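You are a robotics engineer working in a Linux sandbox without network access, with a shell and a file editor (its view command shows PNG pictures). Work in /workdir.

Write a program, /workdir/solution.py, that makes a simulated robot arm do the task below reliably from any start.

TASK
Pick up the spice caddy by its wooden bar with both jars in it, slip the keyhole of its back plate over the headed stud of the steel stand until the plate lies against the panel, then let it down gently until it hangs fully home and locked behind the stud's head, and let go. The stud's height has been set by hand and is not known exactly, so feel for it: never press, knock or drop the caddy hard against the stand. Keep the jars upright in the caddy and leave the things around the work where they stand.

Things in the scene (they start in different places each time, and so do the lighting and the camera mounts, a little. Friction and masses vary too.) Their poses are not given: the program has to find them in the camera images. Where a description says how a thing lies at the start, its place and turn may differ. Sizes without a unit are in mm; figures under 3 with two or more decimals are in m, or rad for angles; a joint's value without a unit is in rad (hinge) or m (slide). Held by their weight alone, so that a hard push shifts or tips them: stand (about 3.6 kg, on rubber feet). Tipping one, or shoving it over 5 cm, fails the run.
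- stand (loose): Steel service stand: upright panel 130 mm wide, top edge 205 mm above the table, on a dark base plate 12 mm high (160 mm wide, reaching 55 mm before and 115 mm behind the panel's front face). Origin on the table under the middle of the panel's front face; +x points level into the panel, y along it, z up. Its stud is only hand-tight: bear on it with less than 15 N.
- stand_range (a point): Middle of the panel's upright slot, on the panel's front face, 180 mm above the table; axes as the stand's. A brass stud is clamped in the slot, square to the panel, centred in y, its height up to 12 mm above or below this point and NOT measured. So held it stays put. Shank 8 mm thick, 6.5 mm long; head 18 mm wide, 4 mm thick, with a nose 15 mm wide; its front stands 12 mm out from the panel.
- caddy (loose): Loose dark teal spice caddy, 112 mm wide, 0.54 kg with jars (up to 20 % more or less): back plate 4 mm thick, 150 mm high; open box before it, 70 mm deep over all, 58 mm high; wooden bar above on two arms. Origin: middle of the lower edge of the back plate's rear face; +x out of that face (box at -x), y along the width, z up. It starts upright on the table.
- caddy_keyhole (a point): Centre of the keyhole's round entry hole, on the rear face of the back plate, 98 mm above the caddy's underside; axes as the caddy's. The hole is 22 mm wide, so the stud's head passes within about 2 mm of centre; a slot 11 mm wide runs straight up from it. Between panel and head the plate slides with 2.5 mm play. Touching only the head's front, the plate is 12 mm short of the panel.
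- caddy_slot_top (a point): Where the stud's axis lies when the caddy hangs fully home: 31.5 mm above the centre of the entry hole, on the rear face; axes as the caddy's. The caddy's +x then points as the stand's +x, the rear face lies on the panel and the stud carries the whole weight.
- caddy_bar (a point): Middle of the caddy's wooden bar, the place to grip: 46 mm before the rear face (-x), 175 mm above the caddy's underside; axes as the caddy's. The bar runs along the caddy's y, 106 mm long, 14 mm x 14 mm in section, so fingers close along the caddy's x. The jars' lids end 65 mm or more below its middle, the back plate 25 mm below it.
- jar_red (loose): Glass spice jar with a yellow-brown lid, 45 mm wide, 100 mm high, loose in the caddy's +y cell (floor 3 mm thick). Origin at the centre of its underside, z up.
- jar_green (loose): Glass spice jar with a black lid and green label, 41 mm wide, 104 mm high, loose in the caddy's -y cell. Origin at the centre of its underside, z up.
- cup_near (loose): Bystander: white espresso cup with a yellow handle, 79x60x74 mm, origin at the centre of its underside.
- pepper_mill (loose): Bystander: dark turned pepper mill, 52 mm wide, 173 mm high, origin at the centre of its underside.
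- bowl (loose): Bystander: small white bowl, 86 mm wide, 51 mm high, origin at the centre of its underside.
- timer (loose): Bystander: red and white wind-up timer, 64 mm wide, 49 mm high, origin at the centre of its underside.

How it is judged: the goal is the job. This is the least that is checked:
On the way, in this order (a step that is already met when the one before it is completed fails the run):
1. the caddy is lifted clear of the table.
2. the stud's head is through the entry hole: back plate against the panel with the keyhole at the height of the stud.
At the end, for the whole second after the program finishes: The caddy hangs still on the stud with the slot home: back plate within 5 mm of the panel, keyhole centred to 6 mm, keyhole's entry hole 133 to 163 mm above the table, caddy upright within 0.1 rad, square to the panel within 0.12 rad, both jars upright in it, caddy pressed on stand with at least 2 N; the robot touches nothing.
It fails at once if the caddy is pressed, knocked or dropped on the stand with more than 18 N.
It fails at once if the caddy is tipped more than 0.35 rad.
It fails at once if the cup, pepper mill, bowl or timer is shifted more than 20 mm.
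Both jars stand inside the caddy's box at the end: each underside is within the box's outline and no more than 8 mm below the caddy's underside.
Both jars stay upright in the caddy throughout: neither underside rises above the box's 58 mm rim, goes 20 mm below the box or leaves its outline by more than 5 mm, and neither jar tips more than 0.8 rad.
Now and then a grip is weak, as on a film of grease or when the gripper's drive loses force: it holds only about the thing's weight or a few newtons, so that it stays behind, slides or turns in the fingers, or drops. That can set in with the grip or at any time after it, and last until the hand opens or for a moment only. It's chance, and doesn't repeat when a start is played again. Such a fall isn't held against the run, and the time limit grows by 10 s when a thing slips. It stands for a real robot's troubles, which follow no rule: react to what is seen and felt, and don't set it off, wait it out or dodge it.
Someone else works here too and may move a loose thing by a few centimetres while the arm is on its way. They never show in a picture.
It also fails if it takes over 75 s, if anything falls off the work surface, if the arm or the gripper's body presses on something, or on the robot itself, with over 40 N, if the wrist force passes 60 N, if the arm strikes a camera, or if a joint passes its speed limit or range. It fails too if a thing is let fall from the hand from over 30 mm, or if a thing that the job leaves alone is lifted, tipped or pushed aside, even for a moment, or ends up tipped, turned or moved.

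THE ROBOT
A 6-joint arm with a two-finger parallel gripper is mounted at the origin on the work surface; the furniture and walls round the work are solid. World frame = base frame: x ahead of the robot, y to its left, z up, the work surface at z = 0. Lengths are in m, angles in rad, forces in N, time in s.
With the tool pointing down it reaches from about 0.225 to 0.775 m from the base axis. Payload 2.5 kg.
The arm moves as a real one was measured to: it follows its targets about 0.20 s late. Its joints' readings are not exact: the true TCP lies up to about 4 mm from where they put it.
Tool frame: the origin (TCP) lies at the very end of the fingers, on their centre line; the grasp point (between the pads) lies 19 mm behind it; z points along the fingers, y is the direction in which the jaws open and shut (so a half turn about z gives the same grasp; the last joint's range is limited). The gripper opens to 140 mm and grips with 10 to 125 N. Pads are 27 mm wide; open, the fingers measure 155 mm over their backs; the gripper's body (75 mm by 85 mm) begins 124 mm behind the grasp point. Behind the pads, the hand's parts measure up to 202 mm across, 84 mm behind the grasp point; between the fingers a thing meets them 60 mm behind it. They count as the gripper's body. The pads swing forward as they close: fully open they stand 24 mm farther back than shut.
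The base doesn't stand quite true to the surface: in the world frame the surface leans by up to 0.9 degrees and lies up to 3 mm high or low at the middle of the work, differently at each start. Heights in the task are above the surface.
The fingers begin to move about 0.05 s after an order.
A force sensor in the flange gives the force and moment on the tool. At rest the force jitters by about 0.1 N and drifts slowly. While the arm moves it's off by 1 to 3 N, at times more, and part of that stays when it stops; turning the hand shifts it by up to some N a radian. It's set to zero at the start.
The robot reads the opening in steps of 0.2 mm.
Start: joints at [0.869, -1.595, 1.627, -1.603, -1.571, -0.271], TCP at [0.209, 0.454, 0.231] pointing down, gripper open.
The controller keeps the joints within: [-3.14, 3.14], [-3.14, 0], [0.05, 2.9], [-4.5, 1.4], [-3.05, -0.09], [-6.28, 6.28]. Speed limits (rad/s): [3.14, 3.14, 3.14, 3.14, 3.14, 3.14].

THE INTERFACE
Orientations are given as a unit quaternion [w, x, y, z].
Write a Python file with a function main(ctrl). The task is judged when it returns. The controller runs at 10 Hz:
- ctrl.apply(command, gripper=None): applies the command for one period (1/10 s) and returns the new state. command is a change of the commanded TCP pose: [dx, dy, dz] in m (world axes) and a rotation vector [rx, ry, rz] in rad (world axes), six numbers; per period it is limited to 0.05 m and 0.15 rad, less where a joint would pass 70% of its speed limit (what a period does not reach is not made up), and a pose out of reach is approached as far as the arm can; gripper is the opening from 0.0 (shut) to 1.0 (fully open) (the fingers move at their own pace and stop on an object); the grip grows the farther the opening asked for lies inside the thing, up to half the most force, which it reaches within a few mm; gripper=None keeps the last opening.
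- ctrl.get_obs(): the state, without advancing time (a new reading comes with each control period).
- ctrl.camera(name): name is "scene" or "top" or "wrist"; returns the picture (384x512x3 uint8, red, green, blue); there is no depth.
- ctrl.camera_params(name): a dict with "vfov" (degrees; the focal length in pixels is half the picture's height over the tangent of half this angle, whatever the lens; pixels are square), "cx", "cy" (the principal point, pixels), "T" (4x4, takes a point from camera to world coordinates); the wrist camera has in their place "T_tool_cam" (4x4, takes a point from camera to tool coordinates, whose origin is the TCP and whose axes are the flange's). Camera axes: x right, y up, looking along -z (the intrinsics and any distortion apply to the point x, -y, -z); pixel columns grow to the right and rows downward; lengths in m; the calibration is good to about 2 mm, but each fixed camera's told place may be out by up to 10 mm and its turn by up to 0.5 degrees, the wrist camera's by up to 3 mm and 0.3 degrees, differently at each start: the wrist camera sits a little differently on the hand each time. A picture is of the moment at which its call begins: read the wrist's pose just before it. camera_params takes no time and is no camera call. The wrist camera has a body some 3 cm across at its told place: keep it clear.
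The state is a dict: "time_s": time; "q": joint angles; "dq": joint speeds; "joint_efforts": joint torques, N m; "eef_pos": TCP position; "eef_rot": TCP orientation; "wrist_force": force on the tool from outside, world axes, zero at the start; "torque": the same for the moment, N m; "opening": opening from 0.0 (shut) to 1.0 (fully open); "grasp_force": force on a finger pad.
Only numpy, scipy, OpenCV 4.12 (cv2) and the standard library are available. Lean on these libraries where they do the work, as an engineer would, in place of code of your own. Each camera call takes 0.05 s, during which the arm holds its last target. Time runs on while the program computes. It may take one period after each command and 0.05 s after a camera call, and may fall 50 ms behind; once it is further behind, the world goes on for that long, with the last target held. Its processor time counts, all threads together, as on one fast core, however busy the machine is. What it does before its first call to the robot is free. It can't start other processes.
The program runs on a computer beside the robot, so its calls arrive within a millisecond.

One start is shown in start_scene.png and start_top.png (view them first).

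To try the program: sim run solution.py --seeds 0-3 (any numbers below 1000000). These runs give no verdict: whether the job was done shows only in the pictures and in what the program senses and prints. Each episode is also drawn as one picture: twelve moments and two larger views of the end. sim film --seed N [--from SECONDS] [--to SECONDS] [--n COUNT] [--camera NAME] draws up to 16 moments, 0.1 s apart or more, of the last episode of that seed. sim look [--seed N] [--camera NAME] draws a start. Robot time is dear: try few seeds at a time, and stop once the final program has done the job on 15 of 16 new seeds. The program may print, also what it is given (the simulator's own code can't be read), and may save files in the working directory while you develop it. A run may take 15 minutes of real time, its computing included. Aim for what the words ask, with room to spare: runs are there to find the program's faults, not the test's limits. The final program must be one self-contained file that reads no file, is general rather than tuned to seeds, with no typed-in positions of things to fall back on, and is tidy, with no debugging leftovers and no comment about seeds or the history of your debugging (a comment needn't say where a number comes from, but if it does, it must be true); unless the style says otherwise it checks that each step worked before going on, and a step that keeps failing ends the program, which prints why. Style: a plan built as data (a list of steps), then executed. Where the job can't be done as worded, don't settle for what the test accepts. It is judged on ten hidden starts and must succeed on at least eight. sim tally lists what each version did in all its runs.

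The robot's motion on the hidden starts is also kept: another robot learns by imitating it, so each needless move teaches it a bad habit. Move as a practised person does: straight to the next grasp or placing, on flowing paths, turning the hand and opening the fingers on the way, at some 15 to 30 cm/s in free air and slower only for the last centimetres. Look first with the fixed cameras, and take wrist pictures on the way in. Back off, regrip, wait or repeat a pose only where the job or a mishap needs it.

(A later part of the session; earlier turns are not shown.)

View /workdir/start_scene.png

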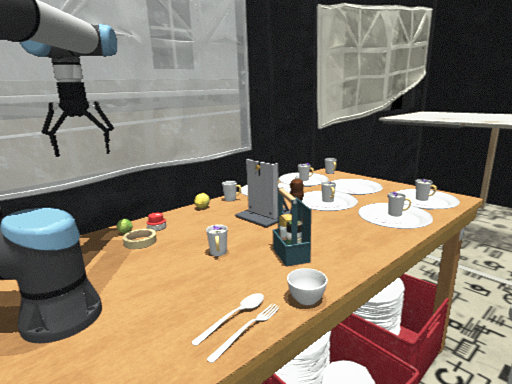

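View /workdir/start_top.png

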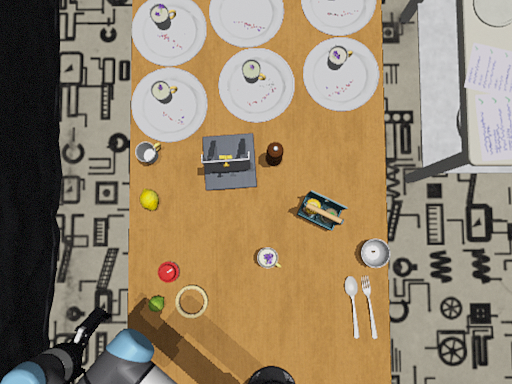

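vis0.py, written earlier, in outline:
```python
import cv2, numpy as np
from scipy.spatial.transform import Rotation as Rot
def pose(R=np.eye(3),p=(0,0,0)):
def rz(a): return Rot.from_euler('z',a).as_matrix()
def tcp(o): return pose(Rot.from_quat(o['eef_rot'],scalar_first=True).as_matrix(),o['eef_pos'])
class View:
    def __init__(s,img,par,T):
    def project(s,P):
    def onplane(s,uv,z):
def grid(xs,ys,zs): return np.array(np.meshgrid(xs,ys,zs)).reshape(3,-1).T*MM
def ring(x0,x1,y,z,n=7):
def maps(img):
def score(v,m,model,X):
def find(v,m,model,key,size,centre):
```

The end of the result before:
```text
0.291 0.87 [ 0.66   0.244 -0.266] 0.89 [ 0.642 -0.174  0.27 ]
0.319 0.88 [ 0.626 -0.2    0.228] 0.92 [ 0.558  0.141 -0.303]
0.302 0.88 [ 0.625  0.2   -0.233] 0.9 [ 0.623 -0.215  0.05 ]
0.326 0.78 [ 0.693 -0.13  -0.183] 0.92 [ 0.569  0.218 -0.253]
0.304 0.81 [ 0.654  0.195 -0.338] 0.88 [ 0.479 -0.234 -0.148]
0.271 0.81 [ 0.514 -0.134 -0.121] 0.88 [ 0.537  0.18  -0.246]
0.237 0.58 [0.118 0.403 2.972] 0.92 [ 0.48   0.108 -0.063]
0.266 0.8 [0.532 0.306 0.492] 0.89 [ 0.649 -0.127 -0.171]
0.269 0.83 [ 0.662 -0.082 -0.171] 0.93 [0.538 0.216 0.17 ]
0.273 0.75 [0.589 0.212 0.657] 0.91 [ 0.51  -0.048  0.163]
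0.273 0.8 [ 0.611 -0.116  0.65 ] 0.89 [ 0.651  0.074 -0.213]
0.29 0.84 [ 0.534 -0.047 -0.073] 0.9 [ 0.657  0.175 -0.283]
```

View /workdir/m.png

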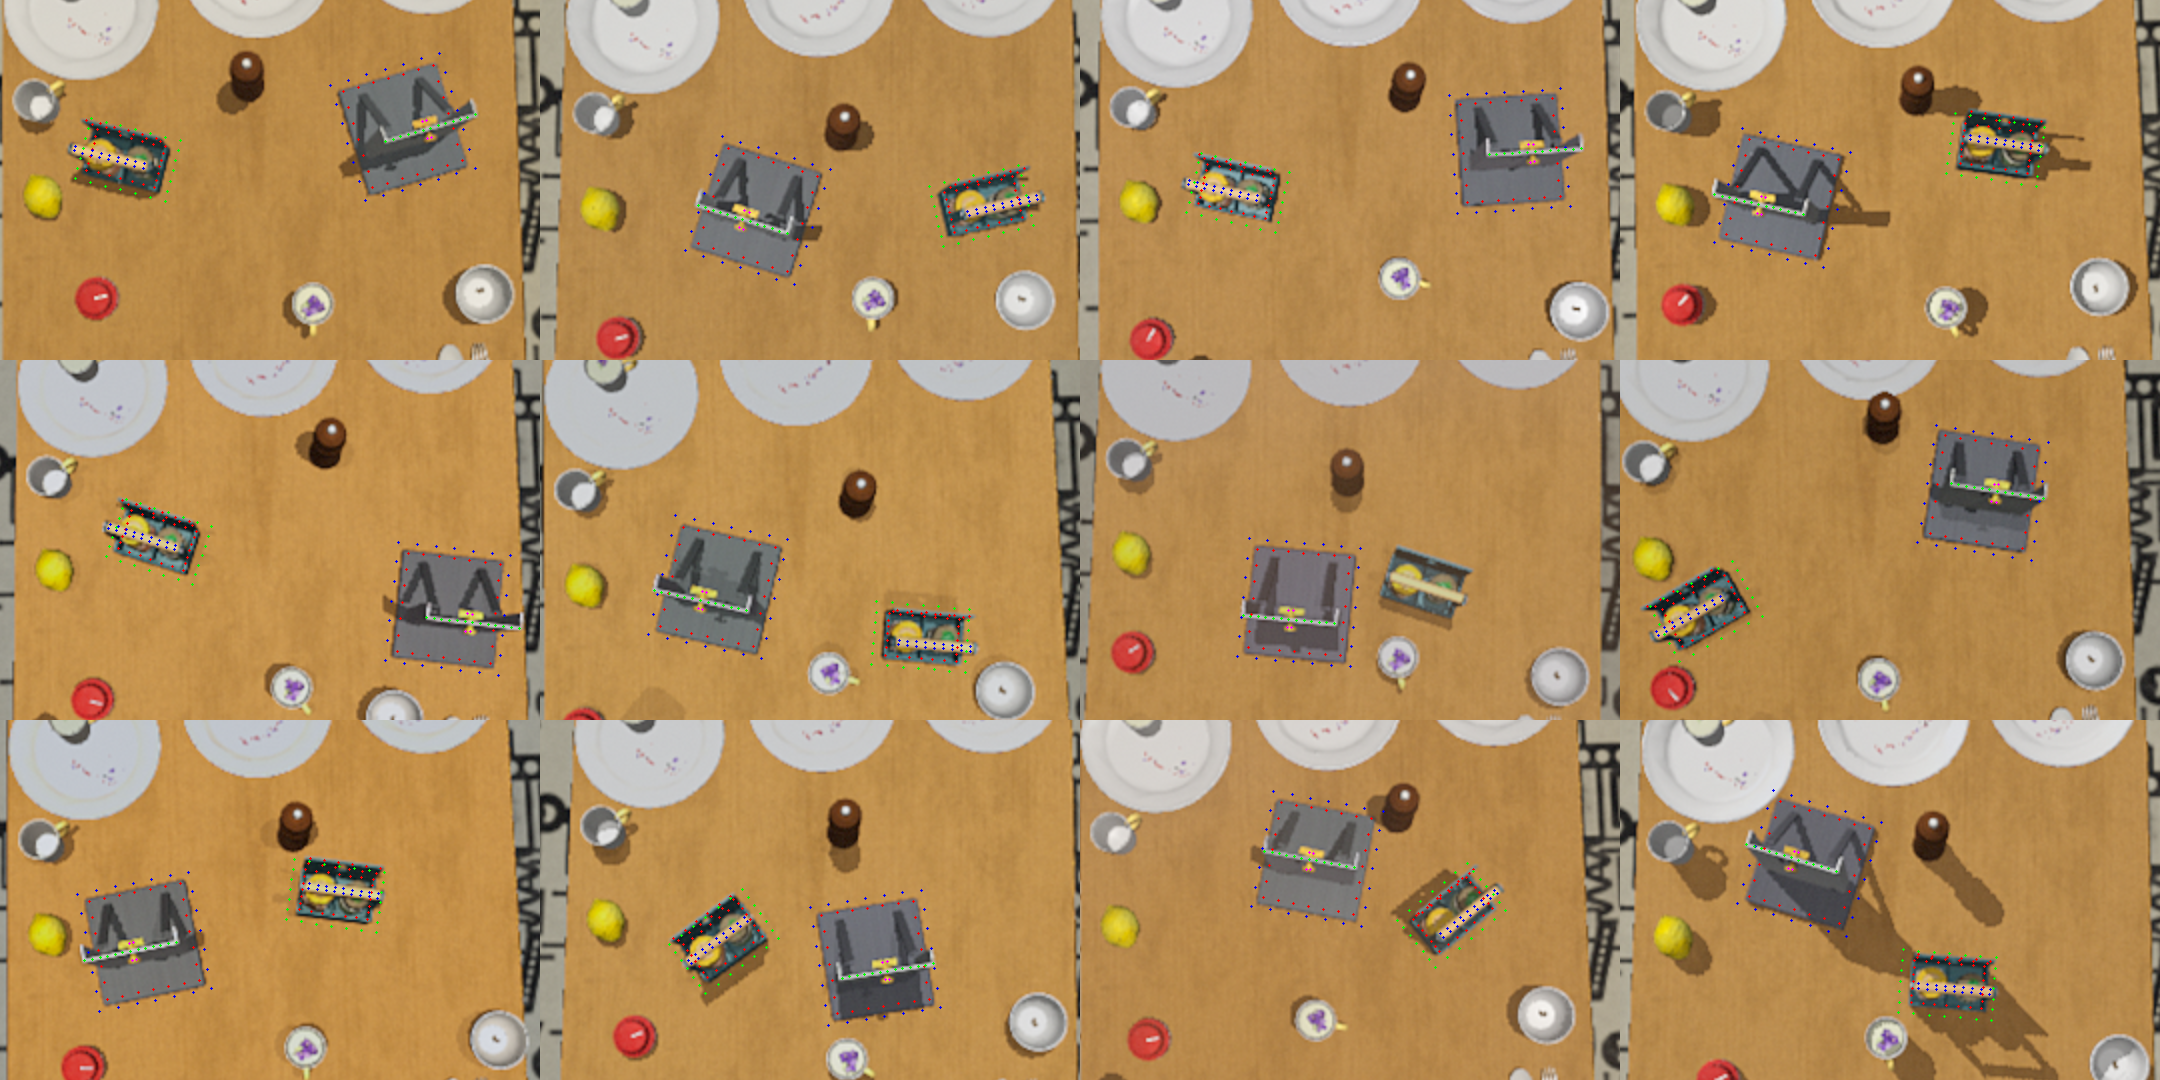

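```bash
cd /workdir; cp vis0.py ex1.py; cat >> ex1.py <<'E'
import pickle
def main(ctrl):
    log=[];shots=[]
    st={'cmd':tcp(ctrl.get_obs())}
    wp=ctrl.camera_params('wrist')
    def shot(tag):
        o=ctrl.get_obs();im=ctrl.camera('wrist');shots.append((tag,o,im));return View(im,wp,tcp(o)@wp['T_tool_cam'])
    def step(T,g=None):
        c=st['cmd'];o=ctrl.apply(np.r_[T[:3,3]-c[:3,3],Rot.from_matrix(T[:3,:3]@c[:3,:3].T).as_rotvec()],g);st['cmd']=T;log.append((o,T));return o
    def move(T,n,g=None,every=0,tag=''):
        c=st['cmd'].copy();rv=Rot.from_matrix(T[:3,:3]@c[:3,:3].T).as_rotvec()
        for i in range(1,n+1):
            s=i/n;s=s*s*(3-2*s)
            step(pose(Rot.from_rotvec(rv*s).as_matrix()@c[:3,:3],c[:3,3]+s*(T[:3,3]-c[:3,3])),g)
            if every and i%every==0: shot(tag)
    def hold(n,g=None):
        for _ in range(n): step(st['cmd'],g)
    def refine(v,model,x):
        m=maps(v.img)
        for stp in (2,1,.4,.15):
            X=x+stp*np.array(np.meshgrid(L(-.008,.008,5),L(-.008,.008,5),L(-.05,.05,5))).reshape(3,-1).T
            sc=score(v,m,model,X);x=X[sc.argmax()]
        print(sc.max(),x);return x
    top=ctrl.camera('top');v,c,s=both(top,ctrl.camera_params('top'));c=c[1];s=s[1];print(c,s)
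    D=np.array([[0,1,0],[1,0,0],[0,0,-1.]])
    G=pose(D,[-.046,0,.175-.019])
    P=lambda x,d=(0,0,0): pose(rz(x[2]),[x[0],x[1],0])@pose(p=d)
    move(pose(p=[0,0,.06])@st['cmd'],5,.4)
    move(P(c,(0,0,.1))@G,20,.4,4,'go');hold(5);c=refine(shot('above'),CADDY,c)
    move(P(c,(0,0,.04))@G,8);hold(5);c=refine(shot('above2'),CADDY,c)
    move(P(c)@G,8);hold(5);shot('at');hold(10,0.);shot('grip')
    move(P(c,(0,0,.1))@G,10);hold(6);shot('lift')
    move(P(s,(-.09,0,.1))@G,25,None,4,'carry');hold(6);shot('s90')
    for d in (.06,.04):
        move(P(s,(-d,0,.082))@G,8);hold(6);shot('s%d'%(d*1000))
    sc=ctrl.camera('scene')
    pickle.dump(dict(log=log,shots=shots,wp=wp,c=c,s=s,scene=sc,sp=ctrl.camera_params('scene'),top=top,tp=ctrl.camera_params('top')),open('data/ex1_%.3f.pkl'%s[0],'wb'))
E
sim run ex1.py --seeds 0-1; ls data pics
```

```text
seed 0: ran (16.5 s, 0.05 s of it while the program computed)
  peaks (forces smoothed over 0.04 s; joint_speed as a share of its limit): {'wrist_N': 5.97, 'joint_speed': 0.51}
  printed:
    [ 0.62576122 -0.19951638  0.2275    ] [ 0.55840995  0.14134296 -0.30318531]
    0.6464955 [ 0.62576122 -0.20111638  0.2425    ]
    0.5998947 [ 0.62636122 -0.19771638  0.27      ]
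seed 1: ran (16.5 s, 0.05 s of it while the program computed)
  peaks (forces smoothed over 0.04 s; joint_speed as a share of its limit): {'wrist_N': 6.36, 'joint_speed': 0.25}
  printed:
    [ 0.65976512  0.24398134 -0.26568531] [ 0.64215256 -0.17422181  0.27      ]
    0.48839527 [ 0.66776512  0.22498134 -0.38818531]
    0.5111427 [ 0.66476512  0.23118134 -0.26068531]
seed 0 drawn, picture: /workdir/pics/film_14_0.png
seed 1 drawn, picture: /workdir/pics/film_14_1.png
2 run
data:
cap_1799214967258.pkl
cap_1799214969599.pkl
cap_1799214992867.pkl
cap_1799214992952.pkl
cap_1799214998861.pkl
cap_1799214999321.pkl
cap_1799215008512.pkl
cap_1799215009901.pkl
cap_1799215015155.pkl
cap_1799215016539.pkl
cap_1799215022411.pkl
cap_1799215022679.pkl
ex1_0.558.pkl
ex1_0.642.pkl

pics:
film_14_0.png
film_14_1.png
look_1.png
look_2.png
look_3.png
look_4.png
look_5.png
```

```bash
cd /workdir; cat > t2.py <<'E'
import pickle,sys
from vis0 import *
for n,f in enumerate(['data/ex1_0.558.pkl','data/ex1_0.642.pkl']):
    d=pickle.load(open(f,'rb'))
    t=[cv2.putText(im.copy(),tag,(5,20),0,.7,(255,0,0),2) for tag,o,im in d['shots']]
    t=t[2:]+[d['scene']]
    while len(t)%4:t.append(t[0]*0)
    cv2.imwrite('m%d.png'%n,np.vstack([np.hstack(t[i:i+4]) for i in range(0,len(t),4)])[:,:,::-1])
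np.set_printoptions(precision=2,suppress=True,linewidth=150)
for o,T in d['log']: print(round(o['time_s'],2),T[:3,3]*1e3,(o['eef_pos']-T[:3,3])*1e3,o['wrist_force'],o['torque'],round(o['opening']*140,1),round(o['grasp_force'],1))
E
python3 t2.py
```

View /workdir/m0.png

View /workdir/m1.png

```text
0.2 [208.8  454.34 237.44] [-0.05 -0.06 -5.91] [ 0.06  0.01 -1.01] [ 0.01 -0.01  0.  ] 130.1 0.0
0.3 [208.8  454.34 252.32] [ -0.1   -0.1  -17.61] [-0.02  0.28 -1.26] [ 0.01 -0.    0.  ] 105.1 0.0
0.4 [208.8  454.34 270.08] [ -0.02  -0.04 -26.46] [ 0.3   0.09 -0.64] [ 0.01 -0.01  0.  ] 80.2 0.0
0.5 [208.8  454.34 284.96] [  0.12   0.14 -27.79] [0.04 0.59 0.08] [-0.01  0.   -0.01] 57.1 0.0
0.6 [208.8  454.34 291.2 ] [  0.24   0.29 -19.53] [0.18 0.22 0.28] [-0. -0.  0.] 55.9 0.0
0.7 [211.75 452.9  290.94] [-2.5   1.64 -8.52] [-0.15  0.25  0.04] [ 0.    0.03 -0.  ] 55.9 0.0
0.8 [220.18 448.79 290.21] [-9.45  4.86 -2.55] [-0.62  0.33  0.26] [0.03 0.08 0.01] 55.9 0.0
0.9 [233.5  442.29 289.06] [-17.81   8.82   0.34] [-0.75  0.74  0.22] [ 0.04  0.09 -0.  ] 55.9 0.0
1.0 [251.08 433.72 287.54] [-26.03  12.92   1.83] [-0.82  0.29  0.8 ] [0.05 0.09 0.  ] 55.9 0.0
1.15 [272.33 423.36 285.7 ] [-28.71  14.28   2.37] [-1.2   0.36 -0.69] [0.04 0.08 0.  ] 55.9 0.0
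1.25 [296.62 411.51 283.59] [-37.88  18.96   3.32] [-0.67  0.52  0.3 ] [0.05 0.1  0.  ] 55.9 0.0
1.35 [323.35 398.47 281.28] [-44.48  22.46   3.87] [-0.6   0.47  0.22] [0.04 0.07 0.01] 55.9 0.0
1.45 [351.91 384.54 278.81] [-49.25  25.08   4.34] [ 0.56  1.17 -0.42] [0.03 0.05 0.  ] 55.9 0.0
1.6 [381.7  370.02 276.23] [-43.79  22.37   3.8 ] [-0.83  1.36 -0.81] [ 0.02  0.06 -0.  ] 55.9 0.0
1.7 [412.09 355.2  273.6 ] [-50.94  25.98   4.61] [-1.04  0.31 -0.26] [ 0.04  0.08 -0.01] 55.9 0.0
1.8 [442.48 340.38 270.97] [-54.2   27.81   4.98] [-0.67  1.2   0.88] [0.02 0.04 0.01] 55.9 0.0
1.9 [472.26 325.85 268.39] [-54.87  28.3    5.06] [0.68 0.83 0.66] [ 0.    0.   -0.01] 55.9 0.0
2.05 [500.82 311.92 265.92] [-44.1   22.69   3.97] [0.2  0.83 0.07] [-0.01  0.02 -0.01] 55.9 0.0
2.15 [527.56 298.89 263.6 ] [-47.39  24.23   4.45] [ 0.24  1.78 -0.31] [ 0.01  0.03 -0.01] 55.9 0.0
2.25 [551.85 287.04 261.5 ] [-46.38  23.77   4.47] [ 1.48  1.12 -0.47] [-0.   -0.02  0.  ] 55.9 0.0
2.35 [573.09 276.68 259.66] [-42.62  21.89   4.16] [0.95 0.91 0.26] [-0.02 -0.05  0.  ] 55.9 0.0
2.5 [590.68 268.1  258.14] [-29.66  15.07   2.7 ] [ 1.    1.   -0.15] [-0.01 -0.04  0.01] 55.9 0.0
2.6 [603.99 261.61 256.99] [-27.16  13.72   2.55] [ 0.45  1.1  -0.04] [-0.01 -0.04  0.01] 55.9 0.0
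2.7 [612.43 257.5  256.26] [-21.03  10.62   1.95] [0.98 0.36 0.41] [-0.03 -0.08  0.01] 55.9 0.0
2.8 [615.38 256.06 256.  ] [-12.56   6.32   1.11] [1.16 0.55 0.29] [-0.04 -0.1   0.  ] 55.9 0.0
2.95 [615.38 256.06 256.  ] [-3.36  1.63  0.27] [ 0.63  0.63 -0.1 ] [-0.03 -0.07  0.  ] 55.9 0.0
3.05 [615.38 256.06 256.  ] [-1.25  0.59  0.02] [ 0.88  0.7  -0.05] [-0.01 -0.06 -0.01] 55.9 0.0
3.15 [615.38 256.06 256.  ] [-0.46  0.19 -0.03] [0.83 1.04 0.11] [ 0.01 -0.03  0.  ] 55.9 0.0
3.25 [615.38 256.06 256.  ] [-0.17  0.07  0.02] [ 0.97  1.12 -0.12] [-0. -0. -0.] 55.9 0.0
3.35 [615.38 256.06 256.  ] [-0.06  0.02  0.06] [0.56 0.64 0.17] [ 0.   -0.02 -0.  ] 55.9 0.0
3.5 [615.8  255.47 253.42] [-0.4   0.56  2.42] [0.64 1.26 0.  ] [ 0. -0. -0.] 55.9 0.0
3.6 [616.91 253.92 246.62] [-1.22  1.79  7.92] [ 0.8   1.06 -0.07] [ 0.02 -0.01 -0.01] 55.9 0.0
3.7 [618.48 251.74 237.02] [-2.09  3.09 13.52] [0.57 0.71 0.01] [ 0.01  0.01 -0.  ] 55.9 0.0
3.8 [620.28 249.23 226.  ] [-2.68  4.04 17.62] [1.07 0.89 0.43] [ 0.02 -0.01  0.01] 55.9 0.0
3.9 [622.08 246.72 214.98] [-2.98  4.45 19.39] [0.04 0.78 0.27] [ 0.01 -0.02  0.  ] 55.9 0.0
4.0 [623.66 244.53 205.37] [-2.86  4.28 18.78] [ 0.33  0.85 -0.33] [-0.01 -0.01  0.  ] 55.9 0.0
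4.1 [624.77 242.98 198.58] [-2.42  3.6  15.53] [ 0.21  0.53 -0.42] [-0.01 -0.02 -0.  ] 55.9 0.0
4.2 [625.19 242.39 196.  ] [-1.55  2.24  9.68] [ 0.29 -0.11 -0.29] [-0.02 -0.02 -0.  ] 55.9 0.0
4.3 [625.19 242.39 196.  ] [-0.72  0.94  4.22] [ 0.34  0.46 -0.22] [-0.02 -0.02 -0.  ] 55.9 0.0
4.4 [625.19 242.39 196.  ] [-0.3   0.36  1.6 ] [0.08 0.3  0.07] [-0.01 -0.01  0.01] 55.9 0.0
4.5 [625.19 242.39 196.  ] [-0.15  0.1   0.53] [0.35 0.29 0.36] [-0.   -0.02  0.  ] 55.9 0.0
4.6 [625.19 242.39 196.  ] [-0.04  0.02  0.23] [ 0.42  0.2  -0.07] [-0.   -0.01  0.01] 55.9 0.0
4.7 [625.19 242.39 196.  ] [-0.01  0.03  0.1 ] [-0.06  0.11  0.03] [-0.   -0.01  0.  ] 55.9 0.0
4.85 [624.98 242.42 194.28] [ 0.23 -0.05  1.67] [0.42 0.31 0.22] [ 0.   -0.01 -0.01] 55.9 0.0
4.95 [624.43 242.49 189.75] [ 0.66 -0.08  5.23] [ 0.23 -0.12  0.38] [ 0.01 -0.02  0.  ] 55.9 0.0
5.05 [623.65 242.6  183.34] [ 1.14 -0.14  9.  ] [0.03 0.35 0.59] [-0.01 -0.02  0.  ] 55.9 0.0
5.15 [622.75 242.72 176.  ] [ 1.48 -0.14 11.68] [0.56 0.33 0.88] [-0.   -0.02 -0.  ] 55.9 0.0
5.25 [621.86 242.83 168.66] [ 1.66 -0.17 12.93] [ 0.35  0.77 -0.39] [ 0.01 -0.01 -0.  ] 55.9 0.0
5.35 [621.08 242.94 162.25] [ 1.6  -0.22 12.48] [ 0.53 -0.09  0.13] [ 0.01 -0.01 -0.01] 55.9 0.0
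5.45 [620.53 243.01 157.72] [ 1.33 -0.16 10.37] [ 0.71  0.42 -0.16] [-0.   -0.01  0.  ] 55.9 0.0
5.55 [620.32 243.04 156.  ] [ 0.81 -0.1   6.46] [1.12 0.66 0.04] [ 0.   -0.02 -0.01] 55.9 0.0
5.65 [620.32 243.04 156.  ] [ 0.33 -0.06  2.84] [ 0.77  0.81 -0.59] [ 0.   -0.01  0.  ] 55.9 0.0
5.75 [620.32 243.04 156.  ] [ 0.1  -0.06  1.08] [0.96 1.1  0.01] [ 0.   -0.02  0.  ] 55.9 0.0
5.85 [620.32 243.04 156.  ] [ 0.02 -0.01  0.39] [0.84 0.74 0.2 ] [ 0.   -0.01 -0.  ] 55.9 0.0
5.95 [620.32 243.04 156.  ] [ 0.   -0.    0.14] [ 0.64  0.9  -0.  ] [ 0.01 -0.02 -0.  ] 55.9 0.0
6.05 [620.32 243.04 156.  ] [ 0.01 -0.03  0.02] [0.78 0.96 0.21] [ 0.01 -0.02 -0.01] 55.9 0.0
6.2 [620.32 243.04 156.  ] [0.   0.   0.03] [0.71 0.96 0.3 ] [ 0.   -0.01  0.  ] 46.2 0.0
6.3 [620.32 243.04 156.  ] [ 0.   -0.03 -0.02] [0.78 0.72 0.17] [ 0.   -0.01 -0.01] 21.1 0.0
6.4 [620.32 243.04 156.  ] [ 0.13 -0.04  0.19] [1.2  0.42 2.23] [-0.07 -0.07  0.01] 11.5 62.5
6.5 [620.32 243.04 156.  ] [ 0.14 -0.04  0.2 ] [1.22 0.47 2.04] [-0.06 -0.09  0.  ] 11.5 62.5
6.6 [620.32 243.04 156.  ] [ 0.15 -0.05  0.19] [1.37 0.63 1.97] [-0.06 -0.09  0.01] 11.5 62.5
6.7 [620.32 243.04 156.  ] [ 0.16 -0.03  0.23] [1.24 0.46 1.95] [-0.06 -0.09  0.01] 11.5 62.5
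6.8 [620.32 243.04 156.  ] [ 0.15 -0.06  0.22] [1.19 0.54 1.75] [-0.06 -0.08  0.02] 11.5 62.5
6.9 [620.32 243.04 156.  ] [ 0.17 -0.02  0.23] [1.13 0.49 1.99] [-0.06 -0.09  0.01] 11.5 62.5
7.0 [620.32 243.04 156.  ] [ 0.17 -0.04  0.22] [1.19 0.57 1.98] [-0.07 -0.09  0.01] 11.5 62.5
7.1 [620.32 243.04 156.  ] [ 0.17 -0.05  0.21] [1.26 0.38 1.9 ] [-0.06 -0.08  0.  ] 11.5 62.5
7.25 [620.32 243.04 158.8 ] [ 0.08 -0.06 -2.48] [ 0.94  0.78 -0.92] [ 0.04 -0.1   0.  ] 11.5 62.2
7.35 [620.32 243.04 166.4 ] [-0.45 -0.06 -9.4 ] [ 0.16  0.28 -6.44] [-0.03  0.15 -0.  ] 11.5 61.7
7.45 [620.32 243.04 177.6 ] [ -0.48  -0.11 -16.27] [ 0.87  0.89 -6.33] [-0.    0.08  0.  ] 11.5 61.6
7.55 [620.32 243.04 191.2 ] [ -0.39  -0.04 -21.83] [ 0.59  0.4  -6.59] [ 0.01  0.08 -0.01] 11.5 61.6
7.65 [620.32 243.04 206.  ] [ -0.27  -0.02 -25.57] [ 0.66  0.23 -6.26] [-0.    0.07 -0.01] 11.5 61.7
7.75 [620.32 243.04 220.8 ] [ -0.12  -0.01 -27.2 ] [ 0.62 -0.07 -5.39] [-0.    0.09 -0.02] 11.5 61.7
7.85 [620.32 243.04 234.4 ] [  0.01   0.02 -26.67] [ 0.3   1.31 -5.87] [ 0.    0.07 -0.01] 11.5 61.7
7.95 [620.32 243.04 245.6 ] [  0.06   0.   -23.95] [ 1.52  0.8  -5.17] [-0.01  0.08 -0.02] 11.5 61.7
8.05 [620.32 243.04 253.2 ] [  0.06   0.04 -18.97] [ 0.24  1.45 -5.75] [-0.    0.07 -0.  ] 11.5 61.7
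8.15 [620.32 243.04 256.  ] [  0.01   0.02 -11.86] [ 1.04  0.68 -4.93] [-0.01  0.06 -0.01] 11.5 61.7
8.25 [620.32 243.04 256.  ] [-0.03  0.03 -5.42] [ 0.33  0.89 -5.34] [0.01 0.08 0.  ] 11.5 61.7
8.35 [620.32 243.04 256.  ] [-0.14  0.   -2.51] [ 0.64  0.59 -5.57] [0.   0.08 0.  ] 11.5 61.7
8.45 [620.32 243.04 256.  ] [-0.21 -0.03 -1.33] [ 0.91  0.94 -6.03] [-0.01  0.08 -0.01] 11.5 61.7
8.55 [620.32 243.04 256.  ] [-0.28 -0.09 -0.96] [ 0.76  0.86 -5.75] [-0.01  0.08 -0.  ] 11.1 64.7
8.65 [620.32 243.04 256.  ] [-0.25 -0.06 -0.81] [ 0.64  0.82 -5.96] [-0.01  0.09  0.  ] 11.1 64.7
8.75 [620.32 243.04 256.  ] [-0.27 -0.04 -0.7 ] [ 0.78  0.79 -5.74] [-0.01  0.07 -0.01] 11.1 64.7
8.9 [619.81 240.92 256.  ] [ 0.25  1.91 -0.68] [ 0.77  1.04 -5.64] [0.05 0.05 0.01] 11.1 64.7
9.0 [618.33 234.79 256.  ] [ 1.41  6.93 -0.72] [ 0.91  1.36 -5.84] [ 0.13  0.05 -0.01] 11.1 64.7
9.1 [615.98 225.01 256.  ] [ 2.85 13.14 -0.74] [ 0.9   1.43 -5.79] [ 0.16  0.03 -0.01] 11.1 64.8
9.2 [612.82 211.92 256.  ] [ 4.42 19.3  -0.74] [ 1.39  2.06 -5.33] [ 0.17  0.04 -0.02] 11.1 64.7
9.35 [608.96 195.87 256.  ] [ 5.05 21.53 -0.64] [ 0.95  1.6  -5.6 ] [ 0.21  0.02 -0.  ] 11.1 64.7
9.45 [604.46 177.21 256.  ] [ 6.87 28.89 -0.65] [ 0.99  2.39 -5.7 ] [ 0.2   0.02 -0.01] 11.1 64.8
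9.55 [599.42 156.28 256.  ] [ 8.35 34.49 -0.59] [ 1.65  2.49 -5.43] [ 0.15  0.04 -0.01] 11.1 64.7
9.65 [593.92 133.43 256.  ] [ 9.57 38.84 -0.52] [ 1.63  1.48 -5.62] [ 0.12  0.04 -0.  ] 11.1 64.7
9.8 [588.04 109.02 256.  ] [ 8.75 35.27 -0.45] [ 1.37  1.87 -4.61] [ 0.23  0.03 -0.01] 11.1 64.7
9.9 [581.87  83.39 256.  ] [10.43 42.21 -0.45] [ 1.36  2.25 -5.74] [ 0.17  0.02 -0.01] 11.1 64.7
10.0 [575.48  56.89 256.  ] [11.51 46.13 -0.46] [ 2.22  2.7  -5.81] [ 0.1   0.04 -0.02] 11.1 64.7
10.1 [568.97  29.87 256.  ] [12.17 48.28 -0.43] [ 2.46  2.26 -5.74] [ 0.05  0.06 -0.02] 11.1 64.7
10.25 [562.42   2.67 256.  ] [10.29 40.7  -0.43] [ 2.02  2.75 -5.15] [ 0.18  0.04 -0.02] 11.1 64.7
10.35 [555.92 -24.35 256.  ] [11.55 46.09 -0.46] [ 2.2   2.39 -5.27] [ 0.12  0.03 -0.03] 11.1 64.7
10.45 [549.53 -50.85 256.  ] [12.1  47.97 -0.49] [ 1.97  2.8  -4.6 ] [ 0.03  0.04 -0.01] 11.1 64.7
10.55 [543.36 -76.48 256.  ] [12.13 47.78 -0.47] [ 2.04  1.79 -6.12] [-0.03  0.05 -0.02] 11.1 64.7
10.7 [ 537.48 -100.89  256.  ] [ 9.57 37.88 -0.53] [ 1.91  2.96 -5.19] [ 0.1   0.07 -0.03] 11.1 64.7
10.8 [ 531.98 -123.74  256.  ] [10.18 40.66 -0.47] [ 1.51  3.98 -6.03] [ 0.05  0.04 -0.03] 11.1 64.7
10.9 [ 526.94 -144.67  256.  ] [ 9.99 39.97 -0.54] [ 2.12  3.32 -5.14] [-0.07  0.06 -0.03] 11.1 64.7
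11.0 [ 522.44 -163.33  256.  ] [ 9.32 37.16 -0.54] [ 2.09  2.08 -5.59] [-0.13  0.07 -0.03] 11.1 64.7
11.15 [ 518.57 -179.38  256.  ] [ 6.56 26.59 -0.55] [ 2.46  3.23 -6.01] [-0.02  0.07 -0.04] 11.1 64.7
11.25 [ 515.42 -192.47  256.  ] [ 6.25 25.63 -0.53] [ 2.65  3.65 -5.43] [-0.08  0.05 -0.03] 11.1 64.7
11.35 [ 513.07 -202.25  256.  ] [ 5.26 21.78 -0.51] [ 2.64  3.78 -5.98] [-0.16  0.07 -0.05] 11.1 64.7
11.45 [ 511.59 -208.38  256.  ] [ 3.84 16.17 -0.56] [ 2.42  2.73 -5.89] [-0.19  0.08 -0.05] 11.1 64.7
11.6 [ 511.08 -210.5   256.  ] [ 1.45  6.75 -0.56] [ 1.81  3.45 -5.81] [-0.16  0.09 -0.05] 11.1 64.7
11.7 [ 511.08 -210.5   256.  ] [ 0.5   3.02 -0.55] [ 2.    3.13 -6.  ] [-0.14  0.07 -0.04] 11.1 64.7
11.8 [ 511.08 -210.5   256.  ] [ 0.04  1.23 -0.56] [ 2.22  3.51 -5.91] [-0.1   0.05 -0.05] 11.1 64.7
11.9 [ 511.08 -210.5   256.  ] [-0.11  0.53 -0.54] [ 2.26  3.73 -5.64] [-0.07  0.06 -0.04] 11.1 64.8
12.0 [ 511.08 -210.5   256.  ] [-0.19  0.26 -0.55] [ 2.59  3.22 -5.99] [-0.07  0.05 -0.04] 11.1 64.8
12.1 [ 511.08 -210.5   256.  ] [-0.22  0.18 -0.55] [ 2.42  3.64 -5.91] [-0.06  0.05 -0.03] 11.1 64.8
12.2 [ 511.08 -210.5   256.  ] [-0.24  0.11 -0.56] [ 2.47  3.72 -6.02] [-0.05  0.05 -0.03] 11.1 64.8
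12.35 [ 512.32 -210.15  255.23] [-1.38 -0.14  0.22] [ 2.45  3.38 -5.67] [-0.05  0.06 -0.04] 11.1 64.7
12.45 [ 515.6  -209.25  253.19] [-4.   -0.91  1.86] [ 2.08  3.41 -5.18] [-0.07  0.11 -0.04] 11.1 64.7
12.55 [ 520.23 -207.97  250.3 ] [-6.69 -1.69  3.55] [ 2.12  3.55 -5.01] [-0.07  0.11 -0.03] 11.1 64.7
12.65 [ 525.54 -206.5   247.  ] [-8.63 -2.26  4.77] [ 1.94  3.75 -4.96] [-0.05  0.1  -0.03] 11.1 64.7
12.75 [ 530.84 -205.03  243.7 ] [-9.54 -2.5   5.27] [ 1.51  3.1  -5.29] [-0.06  0.06 -0.02] 11.1 64.7
12.85 [ 535.48 -203.75  240.81] [-9.27 -2.43  5.08] [ 2.49  3.85 -5.44] [-0.05  0.04 -0.04] 11.1 64.8
12.95 [ 538.75 -202.84  238.77] [-7.73 -1.99  4.12] [ 2.34  3.76 -5.04] [-0.04  0.02 -0.05] 11.1 64.7
13.05 [ 539.99 -202.5   238.  ] [-4.99 -1.18  2.38] [ 2.15  3.72 -5.49] [-0.03 -0.03 -0.04] 11.1 64.7
13.15 [ 539.99 -202.5   238.  ] [-2.35 -0.4   0.64] [ 2.2   3.61 -5.57] [-0.04 -0.02 -0.03] 11.1 64.7
13.25 [ 539.99 -202.5   238.  ] [-1.06 -0.08 -0.09] [ 2.42  3.8  -5.47] [-0.05  0.02 -0.04] 11.1 64.8
13.35 [ 539.99 -202.5   238.  ] [-0.57  0.02 -0.39] [ 2.42  3.77 -5.4 ] [-0.05  0.03 -0.04] 11.1 64.7
13.45 [ 539.99 -202.5   238.  ] [-0.38  0.06 -0.53] [ 2.3   3.31 -5.47] [-0.04  0.04 -0.02] 11.1 64.7
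13.55 [ 539.99 -202.5   238.  ] [-0.29  0.09 -0.55] [ 2.31  3.62 -5.48] [-0.05  0.05 -0.05] 11.1 64.7
13.65 [ 539.99 -202.5   238.  ] [-0.27  0.14 -0.54] [ 2.38  3.67 -5.37] [-0.05  0.05 -0.03] 11.1 64.7
13.8 [ 540.82 -202.27  238.  ] [-1.04 -0.07 -0.56] [ 2.21  3.65 -5.42] [-0.04  0.07 -0.04] 11.1 64.7
13.9 [ 543.   -201.66  238.  ] [-2.8  -0.55 -0.55] [ 1.98  3.74 -5.6 ] [-0.06  0.09 -0.04] 11.1 64.7
14.0 [ 546.09 -200.81  238.  ] [-4.57 -1.06 -0.58] [ 2.08  3.48 -5.55] [-0.06  0.1  -0.04] 11.1 64.7
14.1 [ 549.63 -199.83  238.  ] [-5.91 -1.46 -0.56] [ 1.68  3.73 -5.55] [-0.05  0.08 -0.02] 11.1 64.7
14.2 [ 553.17 -198.85  238.  ] [-6.48 -1.59 -0.6 ] [ 2.37  3.65 -5.38] [-0.04  0.06 -0.03] 11.1 64.7
14.3 [ 556.26 -197.99  238.  ] [-6.32 -1.58 -0.57] [ 2.03  3.45 -5.75] [-0.06  0.05 -0.03] 11.1 64.7
14.4 [ 558.44 -197.39  238.  ] [-5.24 -1.24 -0.56] [ 2.02  3.62 -5.54] [-0.04  0.03 -0.03] 11.1 64.8
14.5 [ 559.27 -197.16  238.  ] [-3.41 -0.75 -0.62] [ 2.    4.03 -6.22] [-0.04  0.01 -0.03] 11.1 64.7
14.6 [ 559.27 -197.16  238.  ] [-1.62 -0.26 -0.61] [ 2.52  3.8  -5.88] [-0.05 -0.   -0.04] 11.1 64.7
14.7 [ 559.27 -197.16  238.  ] [-0.77 -0.   -0.61] [ 2.57  3.73 -5.71] [-0.06  0.02 -0.04] 11.1 64.7
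14.8 [ 559.27 -197.16  238.  ] [-0.41  0.05 -0.58] [ 2.09  3.71 -5.79] [-0.05  0.03 -0.03] 11.1 64.7
14.9 [ 559.27 -197.16  238.  ] [-0.33  0.11 -0.59] [ 2.13  3.81 -5.79] [-0.04  0.03 -0.04] 11.1 64.7
15.0 [ 559.27 -197.16  238.  ] [-0.27  0.14 -0.6 ] [ 2.19  3.55 -5.74] [-0.05  0.04 -0.03] 11.1 64.7
15.1 [ 559.27 -197.16  238.  ] [-0.28  0.09 -0.56] [ 2.17  3.34 -5.64] [-0.05  0.05 -0.03] 11.1 64.7
```

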